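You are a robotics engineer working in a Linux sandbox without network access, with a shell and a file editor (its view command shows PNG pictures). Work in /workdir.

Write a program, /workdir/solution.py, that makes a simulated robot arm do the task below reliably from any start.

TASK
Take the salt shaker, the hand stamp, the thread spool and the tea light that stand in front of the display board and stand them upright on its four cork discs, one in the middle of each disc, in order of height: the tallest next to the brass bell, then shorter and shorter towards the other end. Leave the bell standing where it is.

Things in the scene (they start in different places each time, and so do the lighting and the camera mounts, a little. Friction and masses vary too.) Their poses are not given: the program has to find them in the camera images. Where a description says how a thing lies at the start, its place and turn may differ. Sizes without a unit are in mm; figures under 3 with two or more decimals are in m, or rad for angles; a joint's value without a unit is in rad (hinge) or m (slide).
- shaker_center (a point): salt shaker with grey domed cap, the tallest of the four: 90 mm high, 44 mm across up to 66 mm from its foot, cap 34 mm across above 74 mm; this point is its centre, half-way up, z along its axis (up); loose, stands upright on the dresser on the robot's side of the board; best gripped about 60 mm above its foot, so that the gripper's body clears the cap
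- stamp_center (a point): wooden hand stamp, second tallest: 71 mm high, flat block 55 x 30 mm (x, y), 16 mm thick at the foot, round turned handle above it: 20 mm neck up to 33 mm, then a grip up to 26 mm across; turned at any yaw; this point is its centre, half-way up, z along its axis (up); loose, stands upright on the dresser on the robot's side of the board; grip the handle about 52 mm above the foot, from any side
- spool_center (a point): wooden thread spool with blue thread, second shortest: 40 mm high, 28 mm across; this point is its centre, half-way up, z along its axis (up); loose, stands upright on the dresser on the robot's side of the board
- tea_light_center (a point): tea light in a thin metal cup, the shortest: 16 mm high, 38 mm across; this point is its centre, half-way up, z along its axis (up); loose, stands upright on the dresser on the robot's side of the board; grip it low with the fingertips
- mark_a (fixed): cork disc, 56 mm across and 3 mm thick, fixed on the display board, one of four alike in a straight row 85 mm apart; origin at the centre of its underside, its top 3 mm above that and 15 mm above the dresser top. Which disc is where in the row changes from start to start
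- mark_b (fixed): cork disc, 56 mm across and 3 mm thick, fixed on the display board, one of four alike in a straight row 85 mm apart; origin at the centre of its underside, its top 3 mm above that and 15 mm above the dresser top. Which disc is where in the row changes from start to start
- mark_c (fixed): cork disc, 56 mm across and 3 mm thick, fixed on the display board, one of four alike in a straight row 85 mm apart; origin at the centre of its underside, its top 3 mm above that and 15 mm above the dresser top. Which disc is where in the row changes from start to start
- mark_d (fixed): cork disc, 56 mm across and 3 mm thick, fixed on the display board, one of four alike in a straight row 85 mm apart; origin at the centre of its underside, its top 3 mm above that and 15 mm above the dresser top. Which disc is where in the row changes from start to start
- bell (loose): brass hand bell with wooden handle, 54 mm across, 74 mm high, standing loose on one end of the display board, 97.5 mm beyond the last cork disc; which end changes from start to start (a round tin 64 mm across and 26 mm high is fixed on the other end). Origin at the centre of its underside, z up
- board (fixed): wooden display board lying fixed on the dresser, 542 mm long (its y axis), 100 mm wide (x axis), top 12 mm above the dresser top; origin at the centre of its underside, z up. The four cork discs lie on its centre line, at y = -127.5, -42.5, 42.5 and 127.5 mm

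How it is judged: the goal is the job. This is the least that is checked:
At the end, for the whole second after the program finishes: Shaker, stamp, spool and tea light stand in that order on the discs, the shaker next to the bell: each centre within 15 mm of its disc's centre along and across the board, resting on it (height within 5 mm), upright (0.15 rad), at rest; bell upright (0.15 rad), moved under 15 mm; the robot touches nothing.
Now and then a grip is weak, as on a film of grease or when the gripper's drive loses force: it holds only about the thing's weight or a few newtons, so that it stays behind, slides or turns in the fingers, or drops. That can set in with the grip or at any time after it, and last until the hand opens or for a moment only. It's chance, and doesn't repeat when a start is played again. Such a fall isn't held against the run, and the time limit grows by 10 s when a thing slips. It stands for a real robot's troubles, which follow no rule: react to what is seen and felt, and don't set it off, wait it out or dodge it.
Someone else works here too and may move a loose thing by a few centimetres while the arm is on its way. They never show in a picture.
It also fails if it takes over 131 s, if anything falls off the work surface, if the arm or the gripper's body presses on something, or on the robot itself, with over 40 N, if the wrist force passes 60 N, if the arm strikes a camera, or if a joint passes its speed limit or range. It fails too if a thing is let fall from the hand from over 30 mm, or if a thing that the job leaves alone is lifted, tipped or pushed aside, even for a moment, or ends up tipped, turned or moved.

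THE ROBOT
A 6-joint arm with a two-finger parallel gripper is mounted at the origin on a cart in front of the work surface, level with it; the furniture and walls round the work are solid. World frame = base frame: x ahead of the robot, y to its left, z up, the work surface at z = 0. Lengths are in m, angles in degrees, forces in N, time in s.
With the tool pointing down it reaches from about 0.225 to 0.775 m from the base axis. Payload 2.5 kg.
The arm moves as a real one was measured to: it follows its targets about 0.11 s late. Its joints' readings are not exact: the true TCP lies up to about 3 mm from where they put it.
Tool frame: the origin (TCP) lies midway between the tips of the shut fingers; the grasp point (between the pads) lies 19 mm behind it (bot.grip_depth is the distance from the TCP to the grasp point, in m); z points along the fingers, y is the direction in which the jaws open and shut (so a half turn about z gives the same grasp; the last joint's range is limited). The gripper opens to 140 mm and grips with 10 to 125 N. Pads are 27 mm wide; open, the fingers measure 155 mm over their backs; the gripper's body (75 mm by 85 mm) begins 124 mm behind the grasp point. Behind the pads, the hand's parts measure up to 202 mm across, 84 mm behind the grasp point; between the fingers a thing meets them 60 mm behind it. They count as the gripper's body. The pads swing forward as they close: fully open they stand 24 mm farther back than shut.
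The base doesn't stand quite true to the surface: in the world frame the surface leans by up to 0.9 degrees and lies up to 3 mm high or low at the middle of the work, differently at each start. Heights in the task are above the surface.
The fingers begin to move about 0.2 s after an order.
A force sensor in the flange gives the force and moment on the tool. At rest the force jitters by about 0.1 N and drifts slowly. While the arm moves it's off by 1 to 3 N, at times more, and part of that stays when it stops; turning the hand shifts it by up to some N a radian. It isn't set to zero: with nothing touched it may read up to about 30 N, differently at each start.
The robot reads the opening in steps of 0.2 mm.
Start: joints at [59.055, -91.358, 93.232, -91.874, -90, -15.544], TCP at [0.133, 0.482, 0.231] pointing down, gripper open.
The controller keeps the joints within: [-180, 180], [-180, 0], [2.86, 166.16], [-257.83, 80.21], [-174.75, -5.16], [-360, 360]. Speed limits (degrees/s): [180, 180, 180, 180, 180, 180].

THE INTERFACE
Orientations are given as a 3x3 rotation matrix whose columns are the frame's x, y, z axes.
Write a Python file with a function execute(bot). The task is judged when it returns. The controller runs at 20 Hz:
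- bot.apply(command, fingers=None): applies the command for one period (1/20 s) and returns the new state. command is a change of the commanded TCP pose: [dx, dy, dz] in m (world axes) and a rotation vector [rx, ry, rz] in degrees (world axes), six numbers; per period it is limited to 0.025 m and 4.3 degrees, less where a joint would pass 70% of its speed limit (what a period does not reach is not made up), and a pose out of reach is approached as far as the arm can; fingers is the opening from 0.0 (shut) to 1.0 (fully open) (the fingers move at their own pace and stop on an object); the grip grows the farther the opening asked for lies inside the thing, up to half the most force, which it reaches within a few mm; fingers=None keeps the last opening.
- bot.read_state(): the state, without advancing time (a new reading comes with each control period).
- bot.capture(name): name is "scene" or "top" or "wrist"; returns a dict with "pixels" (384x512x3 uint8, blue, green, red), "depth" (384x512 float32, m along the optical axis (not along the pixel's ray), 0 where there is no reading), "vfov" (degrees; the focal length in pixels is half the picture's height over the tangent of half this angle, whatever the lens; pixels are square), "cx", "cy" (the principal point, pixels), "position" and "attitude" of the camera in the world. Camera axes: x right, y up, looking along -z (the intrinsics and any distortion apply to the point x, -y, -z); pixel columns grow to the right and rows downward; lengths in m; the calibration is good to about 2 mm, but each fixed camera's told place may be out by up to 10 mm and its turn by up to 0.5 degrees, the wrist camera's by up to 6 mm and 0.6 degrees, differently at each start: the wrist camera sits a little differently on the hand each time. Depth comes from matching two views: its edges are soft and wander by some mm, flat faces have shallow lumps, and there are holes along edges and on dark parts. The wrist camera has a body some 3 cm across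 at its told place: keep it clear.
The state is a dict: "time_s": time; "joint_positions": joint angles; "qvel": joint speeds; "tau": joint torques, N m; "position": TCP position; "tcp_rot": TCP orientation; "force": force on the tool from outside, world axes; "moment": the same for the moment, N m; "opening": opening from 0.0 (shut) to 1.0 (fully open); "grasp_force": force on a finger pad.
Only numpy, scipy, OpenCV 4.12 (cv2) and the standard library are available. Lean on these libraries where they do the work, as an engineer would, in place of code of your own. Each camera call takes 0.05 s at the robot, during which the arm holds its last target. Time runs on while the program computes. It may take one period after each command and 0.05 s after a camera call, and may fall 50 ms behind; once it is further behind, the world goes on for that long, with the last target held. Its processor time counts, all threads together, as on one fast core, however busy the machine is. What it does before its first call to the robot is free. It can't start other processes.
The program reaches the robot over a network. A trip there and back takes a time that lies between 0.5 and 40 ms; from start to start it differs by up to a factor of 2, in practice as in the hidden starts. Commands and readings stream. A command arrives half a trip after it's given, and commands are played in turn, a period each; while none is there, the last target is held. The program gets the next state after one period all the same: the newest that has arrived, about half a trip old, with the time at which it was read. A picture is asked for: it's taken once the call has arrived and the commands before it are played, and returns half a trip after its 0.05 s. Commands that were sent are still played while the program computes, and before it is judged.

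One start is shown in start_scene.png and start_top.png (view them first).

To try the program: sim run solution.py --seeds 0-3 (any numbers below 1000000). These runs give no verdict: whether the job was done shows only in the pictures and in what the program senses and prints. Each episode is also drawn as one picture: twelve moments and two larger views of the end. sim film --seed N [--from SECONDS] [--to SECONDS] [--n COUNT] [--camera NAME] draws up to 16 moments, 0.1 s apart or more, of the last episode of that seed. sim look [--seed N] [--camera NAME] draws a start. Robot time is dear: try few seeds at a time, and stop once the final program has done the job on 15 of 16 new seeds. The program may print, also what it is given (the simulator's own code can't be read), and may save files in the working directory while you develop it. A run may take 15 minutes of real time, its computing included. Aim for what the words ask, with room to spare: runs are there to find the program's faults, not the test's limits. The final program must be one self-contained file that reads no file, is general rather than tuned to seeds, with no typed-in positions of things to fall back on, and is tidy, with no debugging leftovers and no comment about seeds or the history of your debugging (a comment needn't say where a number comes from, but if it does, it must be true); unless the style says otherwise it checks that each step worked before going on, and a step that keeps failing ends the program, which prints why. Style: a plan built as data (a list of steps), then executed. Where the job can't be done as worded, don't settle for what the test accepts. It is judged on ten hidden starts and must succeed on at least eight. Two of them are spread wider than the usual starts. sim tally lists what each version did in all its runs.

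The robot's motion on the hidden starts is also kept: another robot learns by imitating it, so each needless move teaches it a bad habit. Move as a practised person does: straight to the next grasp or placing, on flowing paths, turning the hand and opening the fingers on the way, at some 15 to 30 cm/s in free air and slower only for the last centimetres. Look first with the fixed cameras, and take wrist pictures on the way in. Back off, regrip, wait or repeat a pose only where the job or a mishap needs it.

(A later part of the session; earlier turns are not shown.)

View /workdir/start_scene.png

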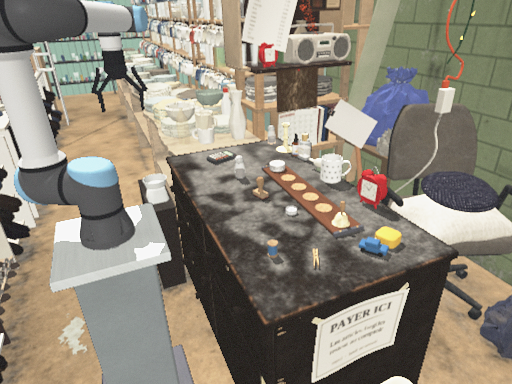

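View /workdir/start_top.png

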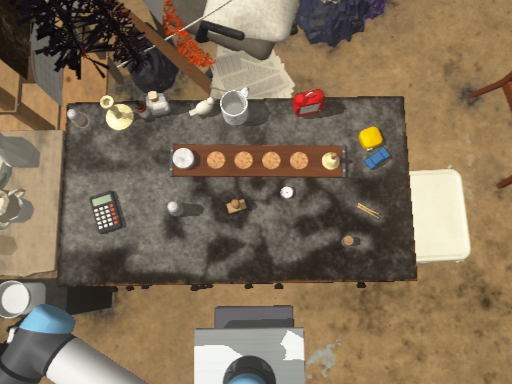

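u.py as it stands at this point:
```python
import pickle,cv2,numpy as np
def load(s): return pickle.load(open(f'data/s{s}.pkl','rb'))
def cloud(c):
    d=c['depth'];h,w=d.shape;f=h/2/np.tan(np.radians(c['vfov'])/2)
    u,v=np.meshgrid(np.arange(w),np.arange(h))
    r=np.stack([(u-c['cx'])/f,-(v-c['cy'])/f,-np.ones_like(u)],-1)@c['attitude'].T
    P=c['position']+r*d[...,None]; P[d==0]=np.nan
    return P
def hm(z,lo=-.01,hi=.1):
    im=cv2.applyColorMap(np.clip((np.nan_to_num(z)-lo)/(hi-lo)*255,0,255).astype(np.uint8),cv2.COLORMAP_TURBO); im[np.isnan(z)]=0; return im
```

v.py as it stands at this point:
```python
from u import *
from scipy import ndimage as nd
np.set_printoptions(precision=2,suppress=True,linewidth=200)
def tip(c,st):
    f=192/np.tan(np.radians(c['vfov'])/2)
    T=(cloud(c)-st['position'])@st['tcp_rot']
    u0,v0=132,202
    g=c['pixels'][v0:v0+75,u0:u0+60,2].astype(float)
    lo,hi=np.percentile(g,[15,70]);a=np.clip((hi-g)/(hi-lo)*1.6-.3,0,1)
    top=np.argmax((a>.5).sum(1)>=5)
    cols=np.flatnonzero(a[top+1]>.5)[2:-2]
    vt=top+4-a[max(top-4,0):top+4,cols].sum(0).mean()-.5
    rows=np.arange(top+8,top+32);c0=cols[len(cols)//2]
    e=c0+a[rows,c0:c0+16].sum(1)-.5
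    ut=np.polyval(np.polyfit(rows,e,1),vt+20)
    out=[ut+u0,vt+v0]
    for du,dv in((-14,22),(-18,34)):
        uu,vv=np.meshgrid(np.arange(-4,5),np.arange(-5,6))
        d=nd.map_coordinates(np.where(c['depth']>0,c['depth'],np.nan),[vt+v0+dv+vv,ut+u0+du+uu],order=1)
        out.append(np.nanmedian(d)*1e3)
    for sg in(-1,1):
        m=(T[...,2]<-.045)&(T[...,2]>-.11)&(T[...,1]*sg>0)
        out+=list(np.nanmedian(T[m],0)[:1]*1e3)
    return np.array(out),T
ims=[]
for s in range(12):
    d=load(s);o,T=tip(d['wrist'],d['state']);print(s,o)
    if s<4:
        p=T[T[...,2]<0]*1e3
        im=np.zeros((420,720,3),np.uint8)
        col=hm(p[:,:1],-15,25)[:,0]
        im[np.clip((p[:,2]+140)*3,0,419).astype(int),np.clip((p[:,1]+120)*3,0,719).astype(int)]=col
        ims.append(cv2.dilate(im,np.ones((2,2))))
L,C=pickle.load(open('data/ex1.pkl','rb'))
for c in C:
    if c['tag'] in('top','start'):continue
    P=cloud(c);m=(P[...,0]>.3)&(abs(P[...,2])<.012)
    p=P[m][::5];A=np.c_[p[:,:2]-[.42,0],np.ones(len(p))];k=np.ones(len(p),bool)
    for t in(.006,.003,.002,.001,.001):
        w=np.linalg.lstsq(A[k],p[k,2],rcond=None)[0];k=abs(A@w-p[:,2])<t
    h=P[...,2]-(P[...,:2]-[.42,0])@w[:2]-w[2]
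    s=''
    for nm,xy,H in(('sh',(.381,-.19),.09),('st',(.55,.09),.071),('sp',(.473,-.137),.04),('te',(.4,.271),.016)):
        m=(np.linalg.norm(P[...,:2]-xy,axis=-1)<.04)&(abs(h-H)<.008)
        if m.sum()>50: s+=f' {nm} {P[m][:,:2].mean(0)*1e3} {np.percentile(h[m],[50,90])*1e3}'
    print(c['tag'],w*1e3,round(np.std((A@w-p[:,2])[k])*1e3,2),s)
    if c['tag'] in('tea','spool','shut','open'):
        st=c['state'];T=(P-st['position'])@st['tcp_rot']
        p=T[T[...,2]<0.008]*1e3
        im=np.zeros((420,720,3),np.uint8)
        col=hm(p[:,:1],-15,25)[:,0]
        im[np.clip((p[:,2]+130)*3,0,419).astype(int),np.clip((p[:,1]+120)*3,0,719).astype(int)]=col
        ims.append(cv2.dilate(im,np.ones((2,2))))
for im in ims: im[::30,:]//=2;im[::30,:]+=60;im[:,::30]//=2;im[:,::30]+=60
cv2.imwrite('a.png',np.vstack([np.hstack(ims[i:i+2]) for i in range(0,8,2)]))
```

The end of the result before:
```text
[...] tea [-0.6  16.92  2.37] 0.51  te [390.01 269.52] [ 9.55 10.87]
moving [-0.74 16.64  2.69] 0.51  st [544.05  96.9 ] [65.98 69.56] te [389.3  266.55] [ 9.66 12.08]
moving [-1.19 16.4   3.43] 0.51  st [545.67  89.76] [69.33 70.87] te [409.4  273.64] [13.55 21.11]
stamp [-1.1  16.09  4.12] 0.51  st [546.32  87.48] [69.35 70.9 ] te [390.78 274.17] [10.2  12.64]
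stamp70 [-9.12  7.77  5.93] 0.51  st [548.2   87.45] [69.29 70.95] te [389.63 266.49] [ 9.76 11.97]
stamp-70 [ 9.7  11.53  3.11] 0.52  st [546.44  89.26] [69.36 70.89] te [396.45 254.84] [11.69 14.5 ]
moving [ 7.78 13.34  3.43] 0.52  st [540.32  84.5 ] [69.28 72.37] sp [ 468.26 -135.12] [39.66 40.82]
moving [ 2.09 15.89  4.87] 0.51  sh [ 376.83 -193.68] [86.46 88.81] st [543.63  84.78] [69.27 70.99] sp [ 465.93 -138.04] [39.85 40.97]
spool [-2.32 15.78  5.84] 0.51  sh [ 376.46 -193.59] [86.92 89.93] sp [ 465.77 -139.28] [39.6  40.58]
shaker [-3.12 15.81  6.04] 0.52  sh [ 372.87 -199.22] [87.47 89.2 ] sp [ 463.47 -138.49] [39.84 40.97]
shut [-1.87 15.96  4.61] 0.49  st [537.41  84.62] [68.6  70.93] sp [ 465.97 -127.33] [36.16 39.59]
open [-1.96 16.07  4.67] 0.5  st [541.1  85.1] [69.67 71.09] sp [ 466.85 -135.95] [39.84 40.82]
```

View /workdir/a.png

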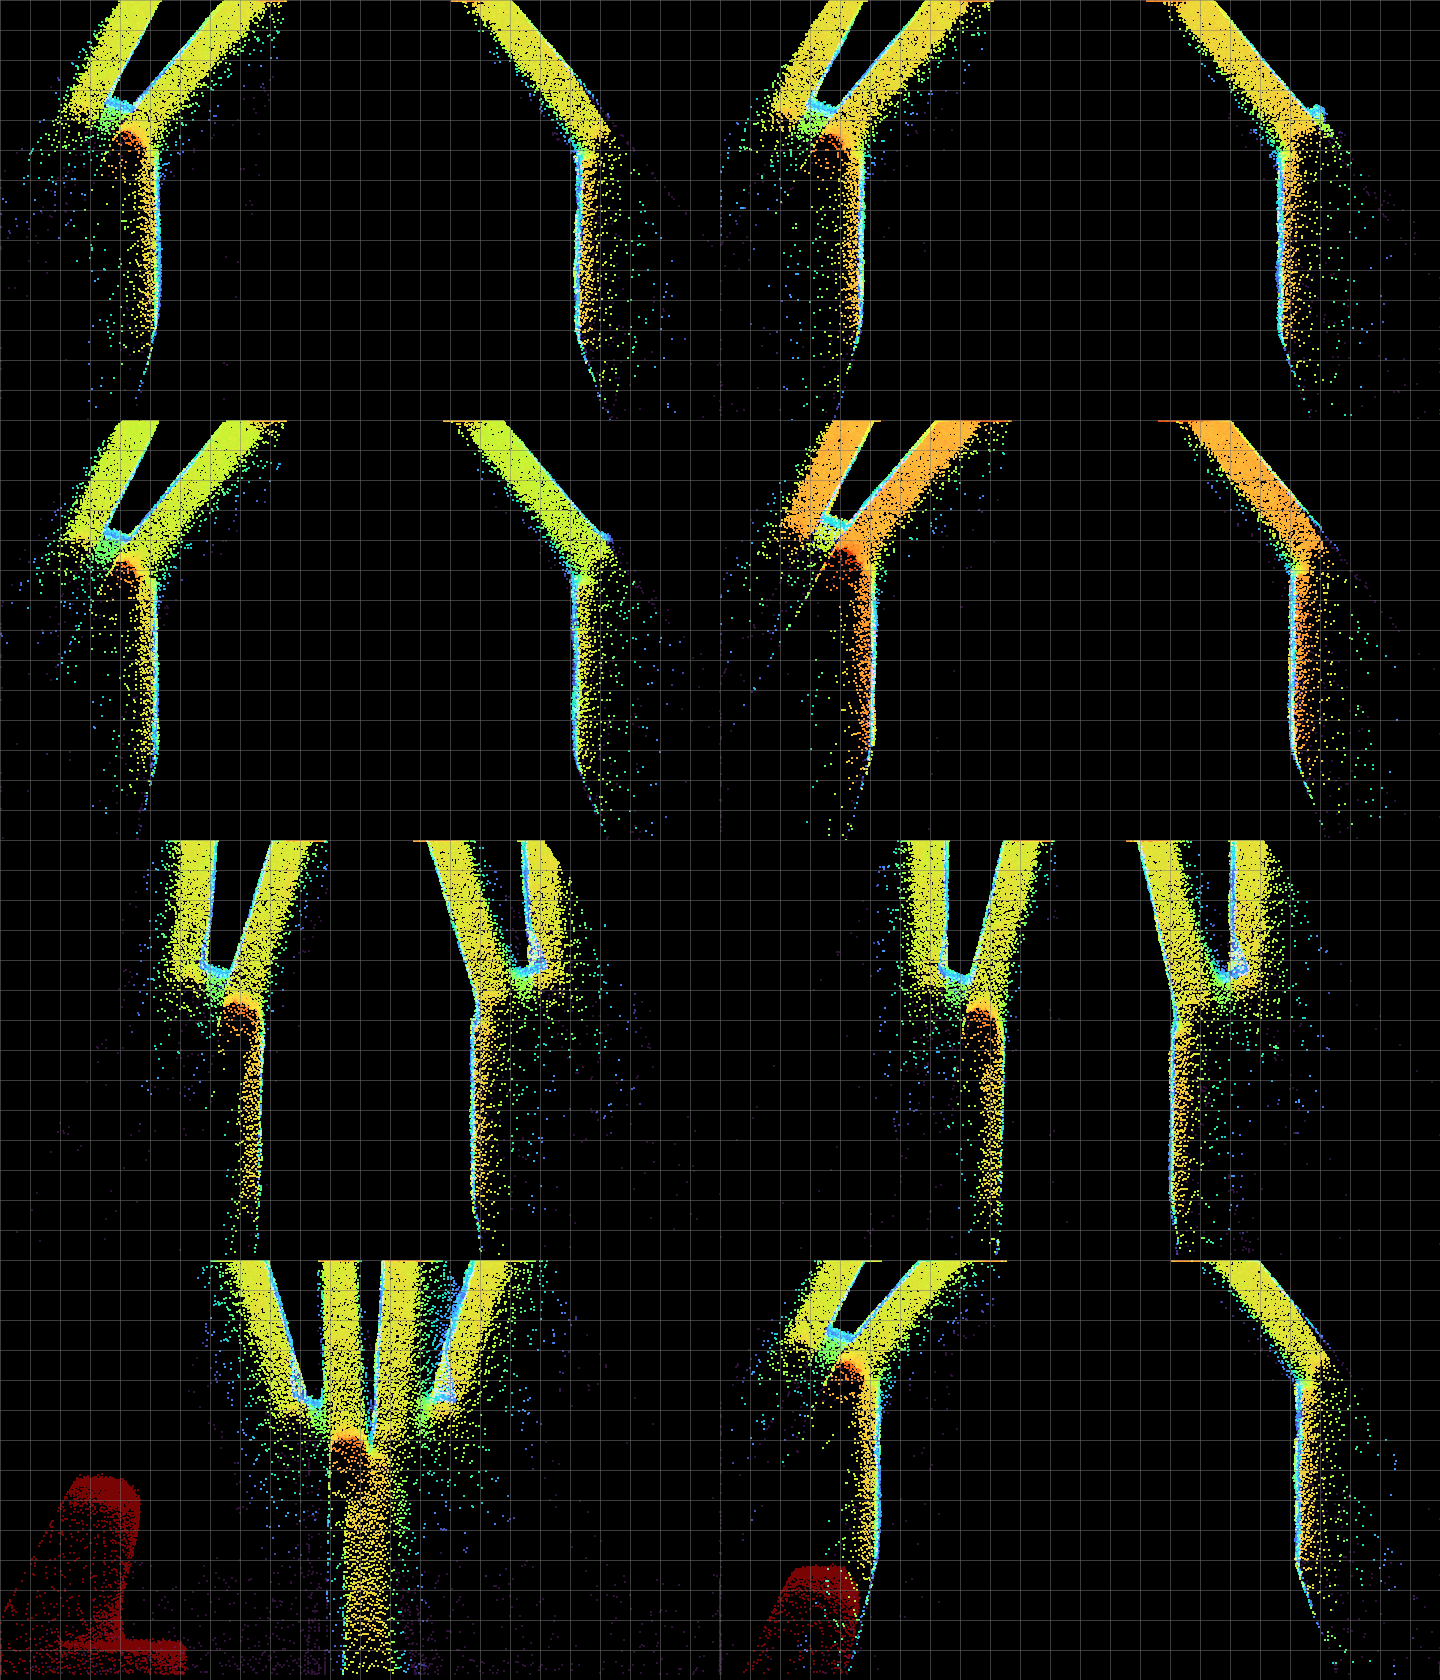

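```bash
cd /workdir; cat > v2.py <<'E'
from u import *
exec(open('v.py').read().split('ims=[]')[0])
def cal(c,st):
    T=(cloud(c)-st['position'])@st['tcp_rot'];T=T[(T[...,2]<0)]*1e3
    d=np.zeros(3)
    for it in range(4):
        x,y,z=(T-d).T;r=[]
        for sg in(-1,1):
            o=sg*y
            pad=(z>-85)&(z<-40)&(abs(x)<6)&(abs(o-70)<9)
            s=o-.85*(z+120)
            link=(z>-160)&(z<-112)&(abs(s-57)<13)&(abs(x-13)<9)
            r.append([np.median(x[link]),np.median(y[pad]),np.mean(s[link]),pad.sum(),link.sum(),np.polyfit(z[link],o[link],1)[0]])
        r=np.array(r);m=r.mean(0)
        d+=[m[0]-13.5,m[1],-(m[2]-57)/.85]
    x,y,z=(T-d).T
    led=(abs(x)<6)&(abs(y+83)<3)&(abs(z+104)<9)
    return d,r,np.median(z[led])+d[2],led.sum()
L,C=pickle.load(open('data/ex1.pkl','rb'))
D=[]
for c,st in [(load(s)['wrist'],load(s)['state']) for s in range(12)]+[(c,c['state']) for c in(C[0],C[-1])]:
    d,r,l,n=cal(c,st);o,_=tip(c,st);D.append(d)
    f=192/np.tan(np.radians(c['vfov'])/2)
    ray=st['tcp_rot'].T@c['attitude']@[(o[0]-c['cx'])/f,-(o[1]+20-c['cy'])/f,-1];p0=st['tcp_rot'].T@(c['position']-st['position'])*1e3-d
    print(d,'gap',round(r[1,1]-r[0,1],1),r[:,3:].ravel(),'ledge',round(l-d[2],1),n,'tipdepth',round(o[2]-d[2],1),'tipmid',p0+ray*(-24-p0[2])/ray[2])
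print(np.mean(D[:12],0))
E
python3 v2.py
```

```text
[-4.81  2.61 -1.34] gap 140.3 [ 682.   3833.      0.95 1050.   3236.      0.87] ledge -103.9 498 tipdepth 186.4 tipmid [  1.85 -70.91 -24.  ]
[-3.68 -3.2  -0.71] gap 139.8 [ 607.   3883.      0.93 1052.   3718.      0.89] ledge -103.7 501 tipdepth 187.7 tipmid [  1.89 -70.4  -24.  ]
[-6.11  1.61  1.14] gap 140.0 [ 466.   4047.      0.93  834.   3335.      0.89] ledge -102.9 405 tipdepth 187.4 tipmid [  2.7 -70.  -24. ]
[-0.91  0.86 -2.24] gap 139.6 [ 687.   4818.      0.92 1110.   3891.      0.86] ledge -104.0 531 tipdepth 185.1 tipmid [  2.21 -70.53 -24.  ]
[0.87 0.71 3.89] gap 138.7 [ 631.   6135.      0.88  943.   4779.      0.85] ledge -103.9 531 tipdepth 184.1 tipmid [  0.97 -70.07 -24.  ]
[3.28 2.08 2.04] gap 140.0 [ 539.   6369.      0.89  988.   4693.      0.87] ledge -103.0 514 tipdepth 182.9 tipmid [  2.38 -70.11 -24.  ]
[-1.15  2.45 -4.11] gap 138.9 [ 538.   3884.      0.97 1097.   3019.      0.84] ledge -104.9 571 tipdepth 187.0 tipmid [  1.89 -70.45 -24.  ]
[-1.2  -0.79 -1.34] gap 139.5 [ 631.   4007.      0.87  862.   3557.      0.9 ] ledge -103.4 462 tipdepth 187.4 tipmid [  1.53 -70.2  -24.  ]
[-3.32 -1.25 -1.31] gap 140.6 [ 598.   4110.      0.91  817.   3348.      0.92] ledge -102.1 485 tipdepth 187.6 tipmid [  3.63 -69.81 -24.  ]
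[-2.04  3.43 -1.08] gap 140.3 [ 648.   4531.      0.92 1035.   3520.      0.86] ledge -102.8 481 tipdepth 184.1 tipmid [  3.44 -70.42 -24.  ]
[-4.73 -3.04  2.98] gap 139.7 [ 583.   4185.      0.93  866.   3768.      0.88] ledge -103.7 518 tipdepth 186.6 tipmid [  1.99 -70.51 -24.  ]
[-6.11  2.87  2.19] gap 139.7 [ 605.   4167.      0.91  904.   3634.      0.9 ] ledge -102.5 454 tipdepth 186.4 tipmid [  2.29 -70.01 -24.  ]
[-4.8   2.76 -1.28] gap 140.0 [ 591.   3805.      0.94 1125.   3161.      0.88] ledge -103.7 467 tipdepth 184.4 tipmid [  1.82 -71.07 -24.  ]
[-4.87  2.71 -1.15] gap 140.1 [ 697.   4064.      0.95 1173.   3418.      0.86] ledge -104.0 523 tipdepth 193.1 tipmid [  2.45 -68.47 -24.  ]
[-2.49  0.7   0.01]
```

```bash
cd /workdir; cat > solution.py <<'E'
"""Stand four things on the display board's cork discs, the tallest next to the bell.

The top camera gives the layout, wrist pictures taken on the way refine it, and a
plan (a list of steps) is executed. A step that goes wrong raises Mishap, and the
steps that put it right are spliced into the plan.

Lengths are in m and angles in degrees. A pose is [x, y, z, yaw, pitch] of the TCP.
"""
from collections import Counter, namedtuple
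from dataclasses import dataclass
from itertools import combinations

import cv2
import numpy as np
from scipy import ndimage
from scipy.spatial import ConvexHull, distance
from scipy.spatial.transform import Rotation

cv2.setNumThreads(1)

# The board
BOARD_HALF = np.array([0.271, 0.050])
BOARD_TOP = 0.012
DISC_TOP = 0.015
DISC_WIDTH = 0.056
DISC_PITCH = 0.085
BELL_OFFSET = 0.225         # from the board's middle; the tin is opposite
BELL_RADIUS = 0.027
BELL_TOP = 0.086

# The hand
FULL_OPENING = 0.140
PAD_HALF = 0.0135
PAD_LENGTH = 0.060
JAW_ROOM = 0.028            # opening beyond a thing's width when going down round it

# Motion
PERIOD = 0.05
CRUISE = 0.27
CLOSE_IN = 0.09             # speed over the last centimetres
CREEP = 0.006               # speed when feeling for contact
TURN_RATE = 70.0
SMOOTHING = np.hanning(12)[1:-1] / np.hanning(12).sum()
CLEARANCE = 0.025
INNER_RADIUS = 0.32         # paths bend round the base at this distance

CENTRED = 0.007             # a thing farther than this from its disc's middle is placed again
MAX_TRIES = 5


class Mishap(Exception):
    """A step did not have the effect it should."""


@dataclass(eq=False)
class Thing:
    name: str
    height: float
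    crown: float            # height of the middle of its top face
    top_width: float
    width: float            # where it is gripped
    radius: float           # of its footprint
    tip: float              # height of the fingertips above its foot when gripping
    wooden: bool
    slot: int               # its disc, counted from the bell
    foot: np.ndarray = None
    seen_close: bool = False


def make_things():
    return [Thing("salt shaker", 0.090, 0.0895, 0.032, 0.044, 0.022, 0.041, False, 0),
            Thing("hand stamp", 0.071, 0.0705, 0.025, 0.026, 0.032, 0.033, True, 1),
            Thing("thread spool", 0.040, 0.040, 0.028, 0.028, 0.014, 0.008, True, 2),
            Thing("tea light", 0.016, 0.0095, 0.038, 0.038, 0.019, 0.004, False, 3)]


# ---------------------------------------------------------------- geometry

def norm(v):
    return np.linalg.norm(v, axis=-1)


def heading(v):
    return np.degrees(np.arctan2(v[1], v[0]))


def direction(angle):
    return np.array([np.cos(np.radians(angle)), np.sin(np.radians(angle))])


def along_across(xy, origin, angle):
    """Plane coordinates in a frame at origin, turned by angle."""
    return (xy - origin) @ np.array([direction(angle), direction(angle + 90)]).T


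def attitude(pose):
    return Rotation.from_euler("ZYX", [pose[3], pose[4], 180], degrees=True)


def ring(xy, radius, top):
    """Obstacle points that stand for an upright cylinder."""
    rim = xy + radius * direction(np.arange(0, 360, 20)).T
    return np.c_[np.vstack([rim, xy]), np.full(len(rim) + 1, top)]


def level(plane, xy):
    return xy @ plane[:2] + plane[2]


def fit_plane(points, tolerances):
    """The dresser top as z = ax + by + c, fitted with ever fewer outliers."""
    points = points[(points[:, 0] > 0.25) & (norm(points[:, :2]) < 0.85) & (abs(points[:, 2]) < 0.035)]
    if len(points) < 200:
        raise Mishap("the dresser top is not in view")
    design = np.c_[points[:, :2], np.ones(len(points))]
    plane = np.array([0, 0, np.percentile(points[:, 2], 35)])
    for tolerance in tolerances:
        near = abs(design @ plane - points[:, 2]) < tolerance
        plane = np.linalg.lstsq(design[near], points[near, 2], rcond=None)[0]
    return plane


def focal_length(shot):
    return shot["depth"].shape[0] / 2 / np.tan(np.radians(shot["vfov"]) / 2)


def pixel_rays(shot, stride=1):
    """World direction of each pixel, scaled to unit depth."""
    rows, cols = shot["depth"].shape
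    v, u = np.mgrid[:rows:stride, :cols:stride]
    focal = focal_length(shot)
    return np.dstack([(u - shot["cx"]) / focal, (shot["cy"] - v) / focal, -np.ones(u.shape)]) @ shot["attitude"].T


Patch = namedtuple("Patch", "members centre length width angle diameter")


def patches(points, chosen, cell=0.002):
    """Connected patches that the chosen points cover, seen from straight above."""
    index = np.flatnonzero(chosen)
    if len(index) < 10:
        return []
    xy = points[index, :2]
    corner = xy.min(0) - 3 * cell
    cells = np.round((xy - corner) / cell).astype(int)
    grid = np.zeros(cells.max(0) + 4, np.uint8)
    grid[tuple(cells.T)] = 1
    grid = cv2.morphologyEx(grid, cv2.MORPH_CLOSE, np.ones((3, 3), np.uint8))
    _, labels, stats, centroids = cv2.connectedComponentsWithStats(grid)
    owner = labels[tuple(cells.T)]
    diameters = 2 * cell * np.sqrt(stats[:, cv2.CC_STAT_AREA] / np.pi)
    found = []
    for label in np.flatnonzero(diameters[1:] > 0.012) + 1:
        mine = owner == label
        _, (a, b), angle = cv2.minAreaRect((xy[mine] / cell).astype(np.float32))
        found.append(Patch(index[mine], corner + centroids[label, ::-1] * cell, max(a, b) * cell,
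                           min(a, b) * cell, angle if a >= b else angle + 90, diameters[label]))
    return found


# ---------------------------------------------------------------- seeing

class TopView:
    """A top camera picture as points (x, y, height above the dresser) with colours."""

    def __init__(self, shot):
        rays, depth = pixel_rays(shot), shot["depth"]
        cloud = shot["position"] + rays * depth[..., None]
        plane = fit_plane(cloud[depth > 0][::9], (0.015, 0.010, 0.007, 0.006, 0.006))
        height = cloud[..., 2] - level(plane, cloud[..., :2])
        valid = (depth > 0) & (height > -0.02) & (height < 0.2)
        weight = cv2.GaussianBlur(valid.astype(float), (0, 0), 1)
        height = cv2.GaussianBlur(height * valid, (0, 0), 1) / np.maximum(weight, 1e-3)
        keep = weight > 0.5
        self.eye, self.rays, self.plane = shot["position"], rays[keep], plane
        self.points = self.at_height(height[keep])
        self.is_peak = (height == ndimage.maximum_filter(height, 9))[keep]
        self.colours = cv2.blur(shot["pixels"], (3, 3))[keep]
        self.hue, self.saturation, self.value = cv2.cvtColor(self.colours[None], cv2.COLOR_BGR2HSV)[0].T
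        self.in_reach = (self.points[:, 0] > 0.2) & (norm(self.points[:, :2]) < 0.85)
        self.brightness = self.value / np.median(self.value[self.in_reach])

    def at_height(self, height):
        """Where the pixels' rays pass the given height above the dresser."""
        normal = np.r_[-self.plane[:2], 1]
        depth = (height + self.plane[2] - self.eye @ normal) / (self.rays @ normal)
        return np.c_[self.eye[:2] + self.rays[:, :2] * depth[:, None], np.broadcast_to(height, depth.shape)]

    def find_discs(self):
        """The four disc centres, beginning next to the bell."""
        on_board = self.in_reach & (abs(self.points[:, 2] - DISC_TOP) < 0.010) & (self.saturation > 80)
        green = self.colours[:, 1]
        split, _ = cv2.threshold(green[on_board], 0, 255, cv2.THRESH_OTSU)
        centres = [p.centre for p in patches(self.at_height(DISC_TOP), on_board & (green > split), 0.003)
                   if abs(p.diameter - DISC_WIDTH) < 0.014 and p.length < 0.08]
        offsets = (np.arange(4) - 1.5) * DISC_PITCH
        for four in map(np.array, combinations(centres, 4)):
            middle = four.mean(0)
            axis = np.linalg.svd(four - middle)[2][0]
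            row = middle + np.outer(offsets, axis)
            if distance.cdist(row, four).min(1).max() < 0.010:
                ends = [self.points[norm(self.points[:, :2] - middle - side * BELL_OFFSET * axis) < 0.025, 2]
                        for side in (-1, 1)]
                return row if ends[0].max(initial=0) > ends[1].max(initial=0) else row[::-1]
        raise Mishap("no row of four cork discs is in view")

    def find(self, thing, region, base=0.0):
        """Where the thing stands within the region, or None."""
        height = self.points[:, 2] - base
        if thing.height < 0.02:     # too low to show in this camera's depth: a bright, pale, round spot
            pale = region & (self.saturation < 70) & (height < 0.028)
            fits = [(abs(p.diameter - thing.width) + abs(p.length - thing.width)
                     + 0.02 * (1 - np.median(self.value[p.members]) / 255), p.centre)
                    for floor in (160, 190, 220)
                    for p in patches(self.at_height(base + thing.crown), pale & (self.value > floor), 0.003)]
        else:
            coloured = (self.saturation > 85) & (self.saturation < 200) & (self.hue > 8) & (self.hue < 26)
            peaks = region & self.is_peak & (coloured if thing.wooden else self.saturation <= 85)
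            fits = [(abs(height[i] + 0.003 - thing.height), self.points[i, :2]) for i in np.flatnonzero(peaks)]
        misfit, xy = min(fits, key=lambda fit: fit[0], default=(np.inf, None))
        if misfit > 0.016:
            return None
        if thing.height >= 0.02:
            top = (norm(self.points[:, :2] - xy) < 0.022) & (height > 0.75 * (thing.height - 0.003 - misfit))
            xy = self.at_height(base + thing.height - 0.005)[top, :2].mean(0)
        return xy


def wrist_camera_error(shot, state):
    """How far the wrist camera misplaces things (tool frame), judged by the wide open fingers.

    The pads' inner faces give y, the front faces of the slanting links give x, and the
    distance between those links gives z.
    """
    link_face, link_slope, link_offset = 0.0113, 0.85, 0.159
    depth = shot["depth"][::2, ::2]
    close = (depth > 0) & (depth < 0.25)
    cloud = shot["position"] + pixel_rays(shot, 2)[close] * depth[close, None]
    hand = (cloud - state["position"]) @ state["tcp_rot"]
    error = np.zeros(3)
    for _ in range(4):
        x, y, z = (hand - error).T
        for side in (-1, 1):
            beside = side * y - link_slope * z - link_offset
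            pad = (abs(z + 0.0625) < 0.0225) & (abs(x) < 0.006) & (abs(side * y - FULL_OPENING / 2) < 0.009)
            link = (abs(z + 0.136) < 0.024) & (abs(beside) < 0.013) & (abs(x - link_face) < 0.009)
            if min(pad.sum(), link.sum()) < 20:
                return np.zeros(3)
            error += np.array([np.median(x[link]) - link_face, np.median(y[pad]),
                               -beside[link].mean() / link_slope]) / 2
    return error


class WristView:
    """A wrist picture as world points, without the hand and without depth's blurred edges."""

    def __init__(self, shot, mount, error, opening):
        self.rotation = shot["attitude"] @ mount[1].T
        self.tcp = shot["position"] - self.rotation @ mount[0]
        depth = cv2.medianBlur(shot["depth"], 3)
        step = cv2.morphologyEx(depth, cv2.MORPH_GRADIENT, np.ones((3, 3), np.uint8))[::2, ::2]
        depth = depth[::2, ::2]
        cloud = shot["position"] - self.rotation @ error + pixel_rays(shot, 2) * depth[..., None]
        x, y, z = np.moveaxis((cloud - self.tcp) @ self.rotation, -1, 0)
        pads = (abs(x) < PAD_HALF + 0.004) & (abs(abs(y) - opening / 2 - 0.006) < 0.008) & (z < 0.002)
        hand = (depth > 0) & (pads | ((abs(x) < 0.045) & (z < -PAD_LENGTH)))
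        keep = (depth > 0) & (step < 0.008) & ~ndimage.binary_dilation(hand, iterations=2)
        self.points = cloud[keep]
        self.colours = shot["pixels"][::2, ::2][keep].astype(float) + 1
        self.plane = fit_plane(self.points[::7], (0.007, 0.005, 0.003, 0.002, 0.001, 0.001))
        self.height = self.points[:, 2] - level(self.plane, self.points[:, :2])

    def find_discs(self):
        """Centres of the cork discs that are wholly in view."""
        on_board = abs(self.height - (BOARD_TOP + DISC_TOP) / 2) < 0.004
        green_share = self.colours[:, 1] / self.colours[:, 2]
        wood = on_board & (self.height < BOARD_TOP + 0.001)
        if wood.sum() < 300:
            return []
        cork = on_board & (green_share > 1.14 * np.median(green_share[wood]))
        return [p.centre for p in patches(self.points, cork)
                if np.allclose([p.diameter, p.length, p.width], DISC_WIDTH, atol=0.004)]

    def find_upright(self, thing, scene, within):
        """Foot of the thing if it is seen standing within that distance of its last place."""
        relief = self.height - scene.support(self.points[:, :2])
        near = norm(self.points[:, :2] - thing.foot[:2]) < within + thing.radius
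        feet = []
        for patch in patches(self.points, near & (relief > max(thing.crown - 0.012, 0.005))):
            core = patch.members[norm(self.points[patch.members, :2] - patch.centre) < 0.007]
            if len(core) < 5 or not np.allclose([patch.diameter, patch.length, patch.width],
                                                thing.top_width - 0.001, atol=0.007):
                continue
            base = np.median(self.height[core]) - thing.crown
            if abs(base - scene.support(patch.centre[None])[0]) < 0.0045:
                feet.append(np.r_[patch.centre, level(self.plane, patch.centre) + base])
        return min(feet, key=lambda foot: norm(foot - thing.foot), default=None)

    def find_held(self, thing):
        """Middle of the held thing's top in the tool frame, or None."""
        local = (self.points - self.tcp) @ self.rotation
        between = local[(abs(local[:, 0]) < 0.03) & (abs(local[:, 1]) < 0.006) & (local[:, 2] < 0.008)]
        if len(between) < 20:
            return None
        top = between[between[:, 2] < np.percentile(between[:, 2], 10) + 0.008]
        middle = np.percentile(top[:, 0], [2, 98]).mean()
        core = top[abs(top[:, 0] - middle) < 0.006]
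        return np.array([middle, 0, np.median(core[:, 2])]) if len(core) else None


class Scene:
    """What is known of the dresser: the discs, the things and whatever else stands on it."""

    def __init__(self, top):
        self.plane = np.zeros(3)
        self.top_discs = top.find_discs()       # as the top camera places them
        self.discs = self.top_discs.copy()
        self.things = make_things()
        xy, height = top.points[:, :2], top.points[:, 2]
        board = self.board_frame(xy)
        robot_side = board[:, 1] * np.sign(self.board_frame(np.zeros(2))[1]) > -BOARD_HALF[1]
        region = top.in_reach & robot_side & (abs(board) > BOARD_HALF).any(1)
        clutter = top.in_reach & ((height > 0.011) | ((top.saturation > 95) & (top.brightness > 1.4)))
        for thing in self.things:
            found = top.find(thing, region)
            if found is None:
                raise Mishap(f"the {thing.name} is not to be seen in front of the board")
            thing.foot = np.r_[found, 0.0]
            region &= norm(xy - found) > thing.radius + 0.004
            clutter &= norm(xy - found) > thing.radius + 0.016
        self.clutter = np.c_[xy[clutter], np.maximum(height[clutter], 0.011)][::3]

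    def board_frame(self, xy):
        return along_across(xy, self.discs.mean(0), heading(self.discs[0] - self.discs[3]))

    def support(self, xy):
        """Height above the dresser of what a thing would rest on at each place."""
        board = abs(self.board_frame(xy))
        on_disc = np.hypot(abs(board[:, 0] - DISC_PITCH) - DISC_PITCH / 2, board[:, 1]) < DISC_WIDTH / 2
        return np.where(on_disc, DISC_TOP, BOARD_TOP * (board < BOARD_HALF + 0.004).all(1))

    def seat(self, thing):
        """The middle of the top of the thing's disc."""
        xy = self.discs[thing.slot]
        return np.r_[xy, level(self.plane, xy) + DISC_TOP]

    def obstacles(self, but=None):
        """World points on top of everything that the hand must keep clear of."""
        bell = self.discs.mean(0) + BELL_OFFSET * direction(heading(self.discs[0] - self.discs[3]))
        points = np.vstack([self.clutter + np.r_[(self.discs - self.top_discs).mean(0), 0],
                            ring(bell, BELL_RADIUS, BELL_TOP)])
        points[:, 2] += level(self.plane, points[:, :2])
        return np.vstack([points] + [ring(t.foot[:2], t.radius, t.foot[2] + t.height)
                                     for t in self.things if t is not but])

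    def update(self, view):
        """Take the dresser's level and the discs' places from a wrist picture."""
        self.plane = view.plane
        shifts = [centre - disc for centre in view.find_discs() for disc in self.discs
                  if norm(centre - disc) < 0.04]
        if shifts:
            shift = np.mean(shifts, 0)
            self.discs += shift
            for thing in self.things:
                if not thing.seen_close:
                    thing.foot[:2] += shift


# ---------------------------------------------------------------- moving

class Arm:
    """Plays a queue of poses, one a period; the queue may be changed on the way."""

    def __init__(self, bot):
        self.bot = bot
        self.state = bot.read_state()
        self.pose = np.r_[self.state["position"], heading(self.state["tcp_rot"][:, 0]), 0.0]
        self.stride = np.zeros(5)
        self.queue = np.empty((0, 5))
        self.jaws = FULL_OPENING

    @property
    def opening(self):
        return self.state["opening"] * FULL_OPENING

    @property
    def goal(self):
        return self.queue[-1] if len(self.queue) else self.pose

    def tick(self):
        target = self.queue[0] if len(self.queue) else self.pose
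        turn = (attitude(target) * attitude(self.pose).inv()).as_rotvec(degrees=True)
        self.stride, self.pose, self.queue = target - self.pose, target, self.queue[1:]
        self.state = self.bot.apply(np.r_[self.stride[:3], turn], self.jaws / FULL_OPENING)

    def finish(self):
        while len(self.queue):
            self.tick()

    def wait_for(self, condition, seconds):
        for _ in range(round(seconds / PERIOD)):
            self.tick()
            if condition():
                return True
        return False

    def brake(self):
        """Replace the queue by a short stop."""
        self.queue = self.pose + np.outer(np.cumsum([0.75, 0.45, 0.15]), self.stride)

    def overlay(self, offsets):
        """Add a further motion to whatever is queued."""
        count = max(len(offsets), len(self.queue))
        self.queue = sum(np.vstack([part, np.tile(last, (count - len(part), 1))])
                         for part, last in ((self.queue, self.goal), (offsets, offsets[-1])))

    def steer(self, goal, periods):
        """Ease the queued motion over to a slightly different goal."""
        self.overlay(np.outer(np.sin(np.linspace(0, np.pi / 2, periods + 1)[1:]) ** 2, goal - self.goal))

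    def follow(self, poses, speeds):
        """Go on from the present goal through the poses, with the corners rounded."""
        path = np.vstack([self.goal, poses]) - self.goal
        legs = np.diff(path, axis=0)
        times = np.r_[0, np.cumsum(np.maximum(norm(legs[:, :3]) / speeds, norm(legs[:, 3:]) / TURN_RATE) + 1e-6)]
        ticks = np.arange(1, times[-1] / PERIOD + len(SMOOTHING)) * PERIOD
        self.overlay(np.column_stack([np.convolve(np.interp(ticks, times, axis), SMOOTHING)[:len(ticks)]
                                      for axis in path.T]))

    def travel(self, goal, obstacles, radius, hang=0.0, approach=0.03):
        """Rise, cross over the obstacles on a taut arc and come straight down on the goal.

        radius is that of the fingers with their load, which hangs down by hang.
        """
        self.brake()
        start = self.goal
        share = np.linspace(0, 1, 25)
        path = start + np.outer(share, goal - start)
        out = norm(path[:, :2])
        path[:, :2] *= np.maximum(1, min(INNER_RADIUS, out[0], out[-1]) / out)[:, None]
        gap = distance.cdist(path[:, :2], obstacles[:, :2]) - radius - 0.02
        needed = np.select([gap < 0, gap < 0.03], [hang, -PAD_LENGTH], -1) + obstacles[:, 2] + CLEARANCE
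        floor = np.maximum(needed.max(1), hang + CLEARANCE + 0.01)
        floor[0] = max(floor[0], start[2])
        floor[-1] = max(floor[-1], goal[2] + approach)
        corners = np.sort(ConvexHull(np.vstack([np.c_[share, floor], [[0, -1], [1, -1]]])).vertices)[:-2]
        path[:, 2] = np.interp(share, share[corners], floor[corners])
        self.follow([*path, goal + [0, 0, min(approach, 0.015), 0, 0], goal],
                    np.r_[np.full(len(path), CRUISE), 0.7 * CRUISE, CLOSE_IN])


def finger_room(pose, opening, obstacles):
    """Least sideways distance between the obstacles and the upright hand at the pose."""
    local = abs(along_across(obstacles[:, :2], pose[:2], pose[3]))
    above = obstacles[:, 2] - pose[2]
    back = opening / 2 + np.interp(above, [0, 0.045, 0.07], [0.008, 0.016, 0.035])
    gap = np.hypot(np.maximum(local[:, 0] - PAD_HALF, 0), np.maximum(local[:, 1] - back, 0))
    return gap[above > -0.008].min(initial=1.0)


def best_yaw(position, opening, obstacles, wanted):
    """The yaw nearest the wanted one that leaves the fingers room."""
    obstacles = obstacles[norm(obstacles[:, :2] - position[:2]) < 0.12]
    yaws = [yaw for yaw in wanted + np.arange(-360, 361, 7.5) if abs(yaw - heading(position)) < 100]
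    return max(yaws, key=lambda yaw: min(finger_room(np.r_[position, yaw], opening, obstacles), 0.018)
               - 1e-4 * abs(yaw - wanted))


# ---------------------------------------------------------------- the steps

class Job:
    """The steps that plans are made of."""

    def __init__(self, bot):
        self.bot = bot
        self.arm = Arm(bot)
        state, shot = self.arm.state, bot.capture("wrist")
        self.mount = ((shot["position"] - state["position"]) @ state["tcp_rot"],
                      state["tcp_rot"].T @ shot["attitude"])
        self.camera_error = wrist_camera_error(shot, state)
        self.scene = Scene(TopView(bot.capture("top")))
        self.load = None        # foot of the held thing in the tool frame

    def look(self):
        view = WristView(self.bot.capture("wrist"), self.mount, self.camera_error, self.arm.opening)
        self.scene.update(view)
        return view

    def sight(self, thing, view, within=0.08):
        foot = view.find_upright(thing, self.scene, within)
        if foot is not None:
            thing.foot, thing.seen_close = foot, True
        return foot is not None

    def holding(self, thing):
        return abs(self.arm.opening - thing.width) < 0.005 and self.arm.state["grasp_force"] > 0.05

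    def reach(self, thing):
        """Bring the open fingers down round the thing, following it in wrist pictures."""
        arm, scene = self.arm, self.scene
        opening = thing.width + JAW_ROOM

        def grip_pose(yaw):
            position = thing.foot + [0, 0, thing.tip]
            return np.r_[position, best_yaw(position, opening, scene.obstacles(thing), yaw), 0]

        def set_out(goal):
            arm.travel(goal, scene.obstacles(), opening / 2 + 0.01, approach=thing.height - thing.tip + 0.05)

        def above_top():
            return arm.pose[2] - thing.foot[2] - thing.height

        def run_until(away, above):
            while len(arm.queue) and (norm(arm.pose[:2] - arm.goal[:2]) > away or above_top() > above):
                if norm(arm.pose[:2] - start[:2]) > 0.015 or arm.jaws < opening and norm(arm.goal[:2] - start[:2]) < 0.03:
                    arm.jaws = opening
                arm.tick()

        start = arm.pose
        set_out(grip_pose(np.clip(arm.pose[3], -20, 20)))
        for away, above in ((0.13, 1.0), (0.01, 0.04)):
            run_until(away, above)
            seen = self.sight(thing, self.look())
            if seen:
                goal = grip_pose(arm.goal[3])
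                spare = np.count_nonzero(arm.queue[:, 2] > thing.foot[2] + thing.height)
                change = goal - arm.goal
                if norm(change[:3]) < 0.002 * max(spare, 3) and abs(change[3]) < 1:
                    arm.steer(goal, max(spare, 6))
                else:
                    set_out(goal)
        if not seen:
            raise Mishap(f"the {thing.name} does not stand where it was")
        arm.jaws = opening
        while len(arm.queue) > 2:
            arm.tick()

    def grip(self, thing):
        arm = self.arm
        arm.jaws = thing.width - 0.010
        if not arm.wait_for(lambda: arm.state["grasp_force"] > 10, 0.8) and not self.holding(thing):
            raise Mishap(f"the fingers did not close on the {thing.name}")
        self.load = np.array([0, 0, arm.pose[2] - thing.foot[2]])

    def carry(self, thing):
        """Take the held thing to just above its disc, watching that it stays in the fingers."""
        arm, scene = self.arm, self.scene

        def seat_pose(yaw):
            pose = np.r_[scene.seat(thing) + [0, 0, 0.001], yaw, 0]
            pose[:3] -= attitude(pose).apply(self.load)
            return pose

        def run_until(done):
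            while len(arm.queue) and not done():
                arm.tick()
                if arm.opening < thing.width - 0.006:
                    raise Mishap(f"the {thing.name} slipped from the fingers")

        obstacles = scene.obstacles(thing)
        yaw = best_yaw(seat_pose(0)[:3], thing.width + 0.02, obstacles, np.clip(arm.pose[3], -45, 45))
        arm.travel(seat_pose(yaw), obstacles, max(thing.radius, thing.width / 2 + 0.01), hang=thing.tip)
        for away in (0.08, 0.022):
            run_until(lambda: norm(arm.pose[:3] - arm.goal[:3]) < away)
            top = self.look().find_held(thing)
            if top is not None:
                self.load[2] = top[2] + thing.crown
            arm.steer(seat_pose(yaw), max(len(arm.queue) - 4, 4))
        run_until(lambda: False)

    def set_down(self, thing):
        """Lower the thing until it is felt to rest, and let go."""
        arm = self.arm
        free = arm.state["force"][2]
        arm.overlay(np.outer(np.arange(1, 21), [0, 0, -CREEP * PERIOD, 0, 0]))
        arm.wait_for(lambda: arm.state["force"][2] - free > 2.5, 1.0)
        arm.queue = np.array([[*arm.pose[:2], arm.state["position"][2], *arm.pose[3:]]])
        arm.jaws = thing.width + 0.02
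        if not arm.wait_for(lambda: arm.opening > arm.jaws - 0.004, 1.0):
            raise Mishap("the fingers did not open")
        thing.foot = self.scene.seat(thing)

    def check(self, thing):
        if not self.sight(thing, self.look(), 0.04):
            raise Mishap(f"the {thing.name} does not stand on its disc")
        if norm(thing.foot - self.scene.seat(thing)) > CENTRED:
            raise Mishap(f"the {thing.name} is off the middle of its disc")

    def withdraw(self, _):
        self.arm.follow([self.arm.goal + [0, 0, 0.1, 0, 0]], CRUISE)
        self.arm.finish()


Step = namedtuple("Step", "action thing")


def execute(bot):
    job = Job(bot)
    plan = [Step(a, t) for t in job.scene.things for a in ("reach", "grip", "carry", "set_down", "check")]
    plan.append(Step("withdraw", None))
    while plan:
        step = plan.pop(0)
        try:
            getattr(job, step.action)(step.thing)
        except Mishap as mishap:
            print(mishap)
            job.arm.brake()
            job.withdraw(None)
            job.look()
            plan = [s for s in plan if s.thing is not step.thing]
E
cat > t1.py <<'E'
from u import *
import solution as S,time
np.set_printoptions(precision=1,suppress=True,linewidth=200)
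for s in range(12):
    d=load(s);t=time.process_time();sc=S.Scene(S.TopView(d['top']));t=time.process_time()-t
    print(s,round(t,2),sc.discs[[0,3]].ravel()*1e3,*[x.foot[:2]*1e3 for x in sc.things],len(sc.clutter),S.wrist_camera_error(d['wrist'],d['state'])*1e3)
d=load(0);sc=S.Scene(S.TopView(d['top']));st=d['state'];c=d['wrist'];err=S.wrist_camera_error(c,st)
mount=((c["position"]-st["position"])@st["tcp_rot"],st["tcp_rot"].T@c["attitude"])
L,C=pickle.load(open('data/ex1.pkl','rb'))
for c in C[1:]:
    if c['tag']=='top':continue
    t=time.process_time();v=S.WristView(c,mount,err,c['state']['opening']*.14);sc.update(v);f=[v.find_upright(x,sc,.08) for x in sc.things];t=time.process_time()-t
    print(c['tag'],round(t,3),*[None if x is None else x*1e3 for x in f],'discs',*[x*1e3 for x in sorted(v.find_discs(),key=lambda p:p[1])])
E
OMP_NUM_THREADS=1 OPENBLAS_NUM_THREADS=1 python3 t1.py
```

```text
0 0.07 [ 663.   102.8  610.6 -146.8] [ 378.7 -190.4] [549.1  87.7] [ 473.3 -139.1] [399.5 271. ] 2645 [-2.6  2.5 -1.3]
1 0.06 [680.4  -5.2 639.8 246.6] [ 510.8 -130.7] [359.3 301.9] [500.2  21.3] [394.8 141.3] 3232 [-1.5 -3.1 -0.6]
2 0.06 [ 676.1  109.5  637.9 -142.6] [529.4 233.1] [513.4 -42.6] [479.8  94.8] [ 374.2 -315.1] 2400 [-3.9  1.6  1.2]
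3 0.06 [ 627.9   83.   635.7 -171.9] [ 509.3 -175.8] [365.6 218.2] [478.6   1.2] [430.4 172.1] 2822 [ 1.3  0.8 -2.2]
4 0.06 [ 586.1 -122.8  626.2  129. ] [ 392.6 -112.1] [492.9 279.5] [ 375.  -252.1] [454.   52.3] 2637 [3.  0.7 3.9]
5 0.06 [666.2 -53.2 687.  201. ] [531.4  88.8] [486.4 -37.7] [356.8 265.5] [ 423.6 -326. ] 2343 [5.5 2.1 2.1]
6 0.06 [605.7 216.  595.8 -38.8] [ 409.9 -112.3] [ 462.7 -207.7] [506.4  96.8] [457.3 325.4] 2607 [ 1.1  2.5 -4.1]
7 0.06 [621.7  44.1 646.5 297.9] [485.4 -81.5] [ 520.4 -272.5] [534.7 333.1] [491.8 105.8] 2712 [ 1.  -0.8 -1.3]
8 0.06 [621.4 186.  647.7 -67.6] [ 337.2 -312.7] [ 484.3 -112.3] [390.8 180. ] [471.1 233.8] 2592 [-1.2 -1.2 -1.3]
9 0.06 [ 678.1 -135.8  653.3  118. ] [ 491.4 -202. ] [540.2  90.3] [ 491.6 -267.3] [410.1 311.5] 2567 [ 0.2  3.4 -1. ]
10 0.06 [ 666.9   70.7  633.7 -182.2] [508.  -95.4] [ 401.8 -258.5] [526.6  53.9] [519.5 136.3] 2329 [-2.5 -3.   3.1]
11 0.06 [556.6 180.1 512.8 -71.1] [404.8   7.1] [386.4 703.3] [381.7 203.6] [ 467.7 -264.7] 2914 [-3.9  2.9  2.2]
moving 0.015 None None None [392.8 272.4   3.4] discs
moving 0.014 None None None [392.3 272.    3.8] discs
tea 0.015 None None None [392.1 272.4   4.3] discs
moving 0.014 None None None None discs
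moving 0.016 None [548.4  92.1   3.4] None None discs
stamp 0.016 None [548.8  89.7   3.9] None None discs [629.3 -57.8] [643.2  26.3] [657.2 110.3] [671. 194.]
stamp70 0.015 None [546.9  90.6   4. ] None [387.8 269.5   5.9] discs [656.4 108. ] [670.1 191.8]
stamp-70 0.016 None [549.6  87.8   4. ] None None discs [645.6  26. ] [659.5 110. ] [673.2 193.9]
moving 0.016 None None [ 471.1 -136.5    0.4] None discs [644.6  26.5] [658.7 110.6] [672.4 194.7]
moving 0.016 None [547.1  86.2   5.1] [ 468.6 -137.3    1.7] None discs [628.5 -57. ] [642.3  26.8]
spool 0.015 None None [ 468.3 -137.     2. ] None discs
shaker 0.015 [ 375.7 -196.9    1. ] None [ 466.1 -136.     2.6] None discs
shut 0.014 None None None None discs
open 0.016 None [543.7  88.6   4.5] [ 469.3 -134.4    1.1] None discs
```

```bash
cd /workdir; python3 - <<'E'
s=open('solution.py').read()
a=s.index("        else:\n            coloured =");b=s.index("def wrist_camera_error")
s=s[:a]+'''        else:
            wood = (self.saturation > 85) & (self.saturation < 200) & (self.hue > 8) & (self.hue < 26)
            right_colour = wood if thing.wooden else self.saturation <= 85
            fits = []
            for i in np.flatnonzero(region & self.is_peak & (abs(height - thing.height) < 0.02)):
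                away = norm(self.points[:, :2] - self.points[i, :2])
                top = (away < 0.024) & (height > 0.75 * height[i])
                around = (away > 0.04) & (away < 0.055)
                free_standing = np.sum(self.points[around, 2] < 0.02) > 0.6 * around.sum()
                if free_standing and right_colour[top].mean() > 0.4:
                    past_board = max(abs(self.points[i, 1]) - 1.5 * BOARD_HALF[0], 0)
                    fits.append((abs(height[i] + 0.003 - thing.height) + 0.1 * past_board,
                                 self.at_height(base + thing.height - 0.005)[top, :2].mean(0)))
        misfit, xy = min(fits, key=lambda fit: fit[0], default=(np.inf, None))
        return xy if misfit < 0.018 else None


'''.replace('''                    past_board = max(abs(self.points[i, 1]) - 1.5 * BOARD_HALF[0], 0)
''','').replace(" + 0.1 * past_board","")+s[b:]
s=s.replace("region = top.in_reach & robot_side & (abs(board) > BOARD_HALF).any(1)","region = top.in_reach & robot_side & (abs(board) > BOARD_HALF).any(1) & (abs(board[:, 0]) < 2.2 * BOARD_HALF[0])")
open('solution.py','w').write(s)
E
cat > harness.txt <<'E'

import pickle as _pk
_LOG=[];_CAP=[];_EV=[]
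class _Proxy:
    def __init__(s,b): s.b=b;s.grip_depth=b.grip_depth;s.t=0
    def read_state(s): return s.b.read_state()
    def apply(s,c,f=None):
        r=s.b.apply(c,f);s.t=r['time_s'];_LOG.append(dict(r,cmd=np.array(c),f=f,step=_EV[-1][1] if _EV else ''));return r
    def capture(s,n):
        r=s.b.capture(n);_CAP.append(dict(r,name=n,t=s.t,state=s.b.read_state(),step=_EV[-1][1] if _EV else ''));return r
def _wrap(n):
    f=getattr(Job,n)
    def g(self,thing,*a):
        _EV.append((self.bot.t,n+':'+(thing.name if thing else '')))
        try: return f(self,thing,*a)
        finally:
            if n=='reach' and thing.foot is not None: _N.append(f'{thing.name} @{self.bot.t:.1f} {np.round(thing.foot*1e3)}')
            if n=='grip': _N.append(f'load {np.round(self.load*1e3,1) if self.load is not None else None}')
            if n=='carry': _N.append(f'-> {np.round(self.load*1e3,1)}');self._z=self.arm.pose[2]
            if n=='set_down': _N.append(f'crept {(self._z-self.arm.pose[2])*1e3:.1f}')
            if n=='check': print(' '.join(_N),'off',np.round((thing.foot-self.scene.seat(thing))*1e3,1));_N.clear()
    setattr(Job,n,g)
_N=[]
for _n in ("reach","grip","carry","set_down","check","withdraw","search","inspect","swing","stand_up","lay_out","reach_lying"):
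    if hasattr(Job,_n): _wrap(_n)
_ex=execute
def execute(bot):
    try: _ex(_Proxy(bot))
    finally: _pk.dump((_LOG,_CAP,_EV),open('data/last.pkl','wb'))
E
cat > go.sh <<'E'
cat solution.py harness.txt $EXTRA > dev.py
for s in "$@"; do sim run dev.py --seeds $s | grep -v '^1 run'; mv data/last.pkl data/r$s.pkl; done
E
python3 t1.py | head -12; bash go.sh 0 9
```

```text
0 0.17 [ 663.   102.8  610.6 -146.8] [ 378.8 -190.1] [549.1  87.7] [ 474.5 -138.5] [399.5 271. ] 2645 [-2.6  2.5 -1.3]
1 0.07 [680.4  -5.2 639.8 246.6] [ 510.8 -130.7] [359.3 301.9] [500.1  21.8] [394.8 141.3] 3232 [-1.5 -3.1 -0.6]
2 0.07 [ 676.1  109.5  637.9 -142.6] [530.4 233.3] [513.5 -42.3] [479.1  95. ] [ 374.2 -315.1] 2399 [-3.9  1.6  1.2]
3 0.06 [ 627.9   83.   635.7 -171.9] [ 509.4 -175.9] [365.6 218.2] [479.3   1.4] [430.4 172.1] 2822 [ 1.3  0.8 -2.2]
4 0.06 [ 586.1 -122.8  626.2  129. ] [ 392.7 -112.3] [492.9 279.5] [ 375.  -252.1] [453.5  52.3] 2637 [3.  0.7 3.9]
5 0.07 [666.2 -53.2 687.  201. ] [531.4  88.8] [486.4 -37.7] [356.8 265.4] [ 423.6 -326. ] 2343 [5.5 2.1 2.1]
6 0.06 [605.7 216.  595.8 -38.8] [ 410.1 -112.4] [ 462.7 -207.7] [506.7  96.6] [457.2 325.1] 2607 [ 1.1  2.5 -4.1]
7 0.07 [621.7  44.1 646.5 297.9] [485.4 -82.3] [ 520.4 -272.5] [534.7 333.1] [491.8 105.8] 2712 [ 1.  -0.8 -1.3]
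8 0.07 [621.4 186.  647.7 -67.6] [ 337.2 -312.7] [ 484.3 -112.3] [390.4 179.9] [471.1 233.8] 2592 [-1.2 -1.2 -1.3]
9 0.06 [ 678.1 -135.8  653.3  118. ] [ 491.4 -202. ] [540.2  90.3] [ 491.6 -267.3] [409.6 311.5] 2567 [ 0.2  3.4 -1. ]
10 0.06 [ 666.9   70.7  633.7 -182.2] [508.  -95.4] [ 401.8 -258.7] [526.6  53.9] [519.5 136.3] 2329 [-2.5 -3.   3.1]
11 0.07 [556.6 180.1 512.8 -71.1] [404.8   7.1] [ 353.1 -229.2] [381.2 203. ] [ 467.7 -264.7] 2906 [-3.9  2.9  2.2]
seed 0: stopped at 20.55 s: the force at the wrist passed 60 N (20.55 s, 0.1 s of it while the program computed)
  peaks (forces smoothed over 0.04 s; joint_speed as a share of its limit): {'wrist_N': 62.39, 'joint_speed': 0.28}
  printed:
    the salt shaker slipped from the fingers
    salt shaker @4.0 [ 375. -195.    1.] load [ 0.  0. 41.] -> [ 0.  0. 41.] hand stamp @7.6 [547.  89.   4.] load [ 0.  0. 33.] -> [ 0.   0.  33.5] crept 0.6 off [2.2 1.1 0.1]
    thread spool @12.3 [ 468. -137.    2.] load [0. 0. 8.] -> [0.  0.  8.2] crept 0.8 off [-0.7  0.7  0. ]
seed 0 drawn, picture: /workdir/pics/film_14_0.png
seed 9: ran (25.82 s, 0.1 s of it while the program computed)
  peaks (forces smoothed over 0.04 s; joint_speed as a share of its limit): {'wrist_N': 8.99, 'joint_speed': 0.37}; upsets: ['shaker was moved 22 mm at 3.0 s']
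  printed:
    the salt shaker slipped from the fingers
    salt shaker @5.6 [ 469. -220.   -0.] load [ 0.  0. 41.] -> [ 0.  0. 41.] hand stamp @9.1 [534.  88.  -2.] load [ 0.  0. 33.] -> [ 0.   0.  33.2] crept -0.4 off [5.9 3.2 0.2]
    thread spool @14.0 [ 488. -273.    1.] load [0. 0. 8.] -> [0.  0.  8.2] crept 0.8 off [-0.2  0.9  0.2]
    tea light @20.3 [398. 310.  -3.] load [0. 0. 4.] -> [0.  0.  4.3] crept 2.4 off [-0.2 -0.6 -1.3]
seed 9 drawn, picture: /workdir/pics/film_15_9.png
```

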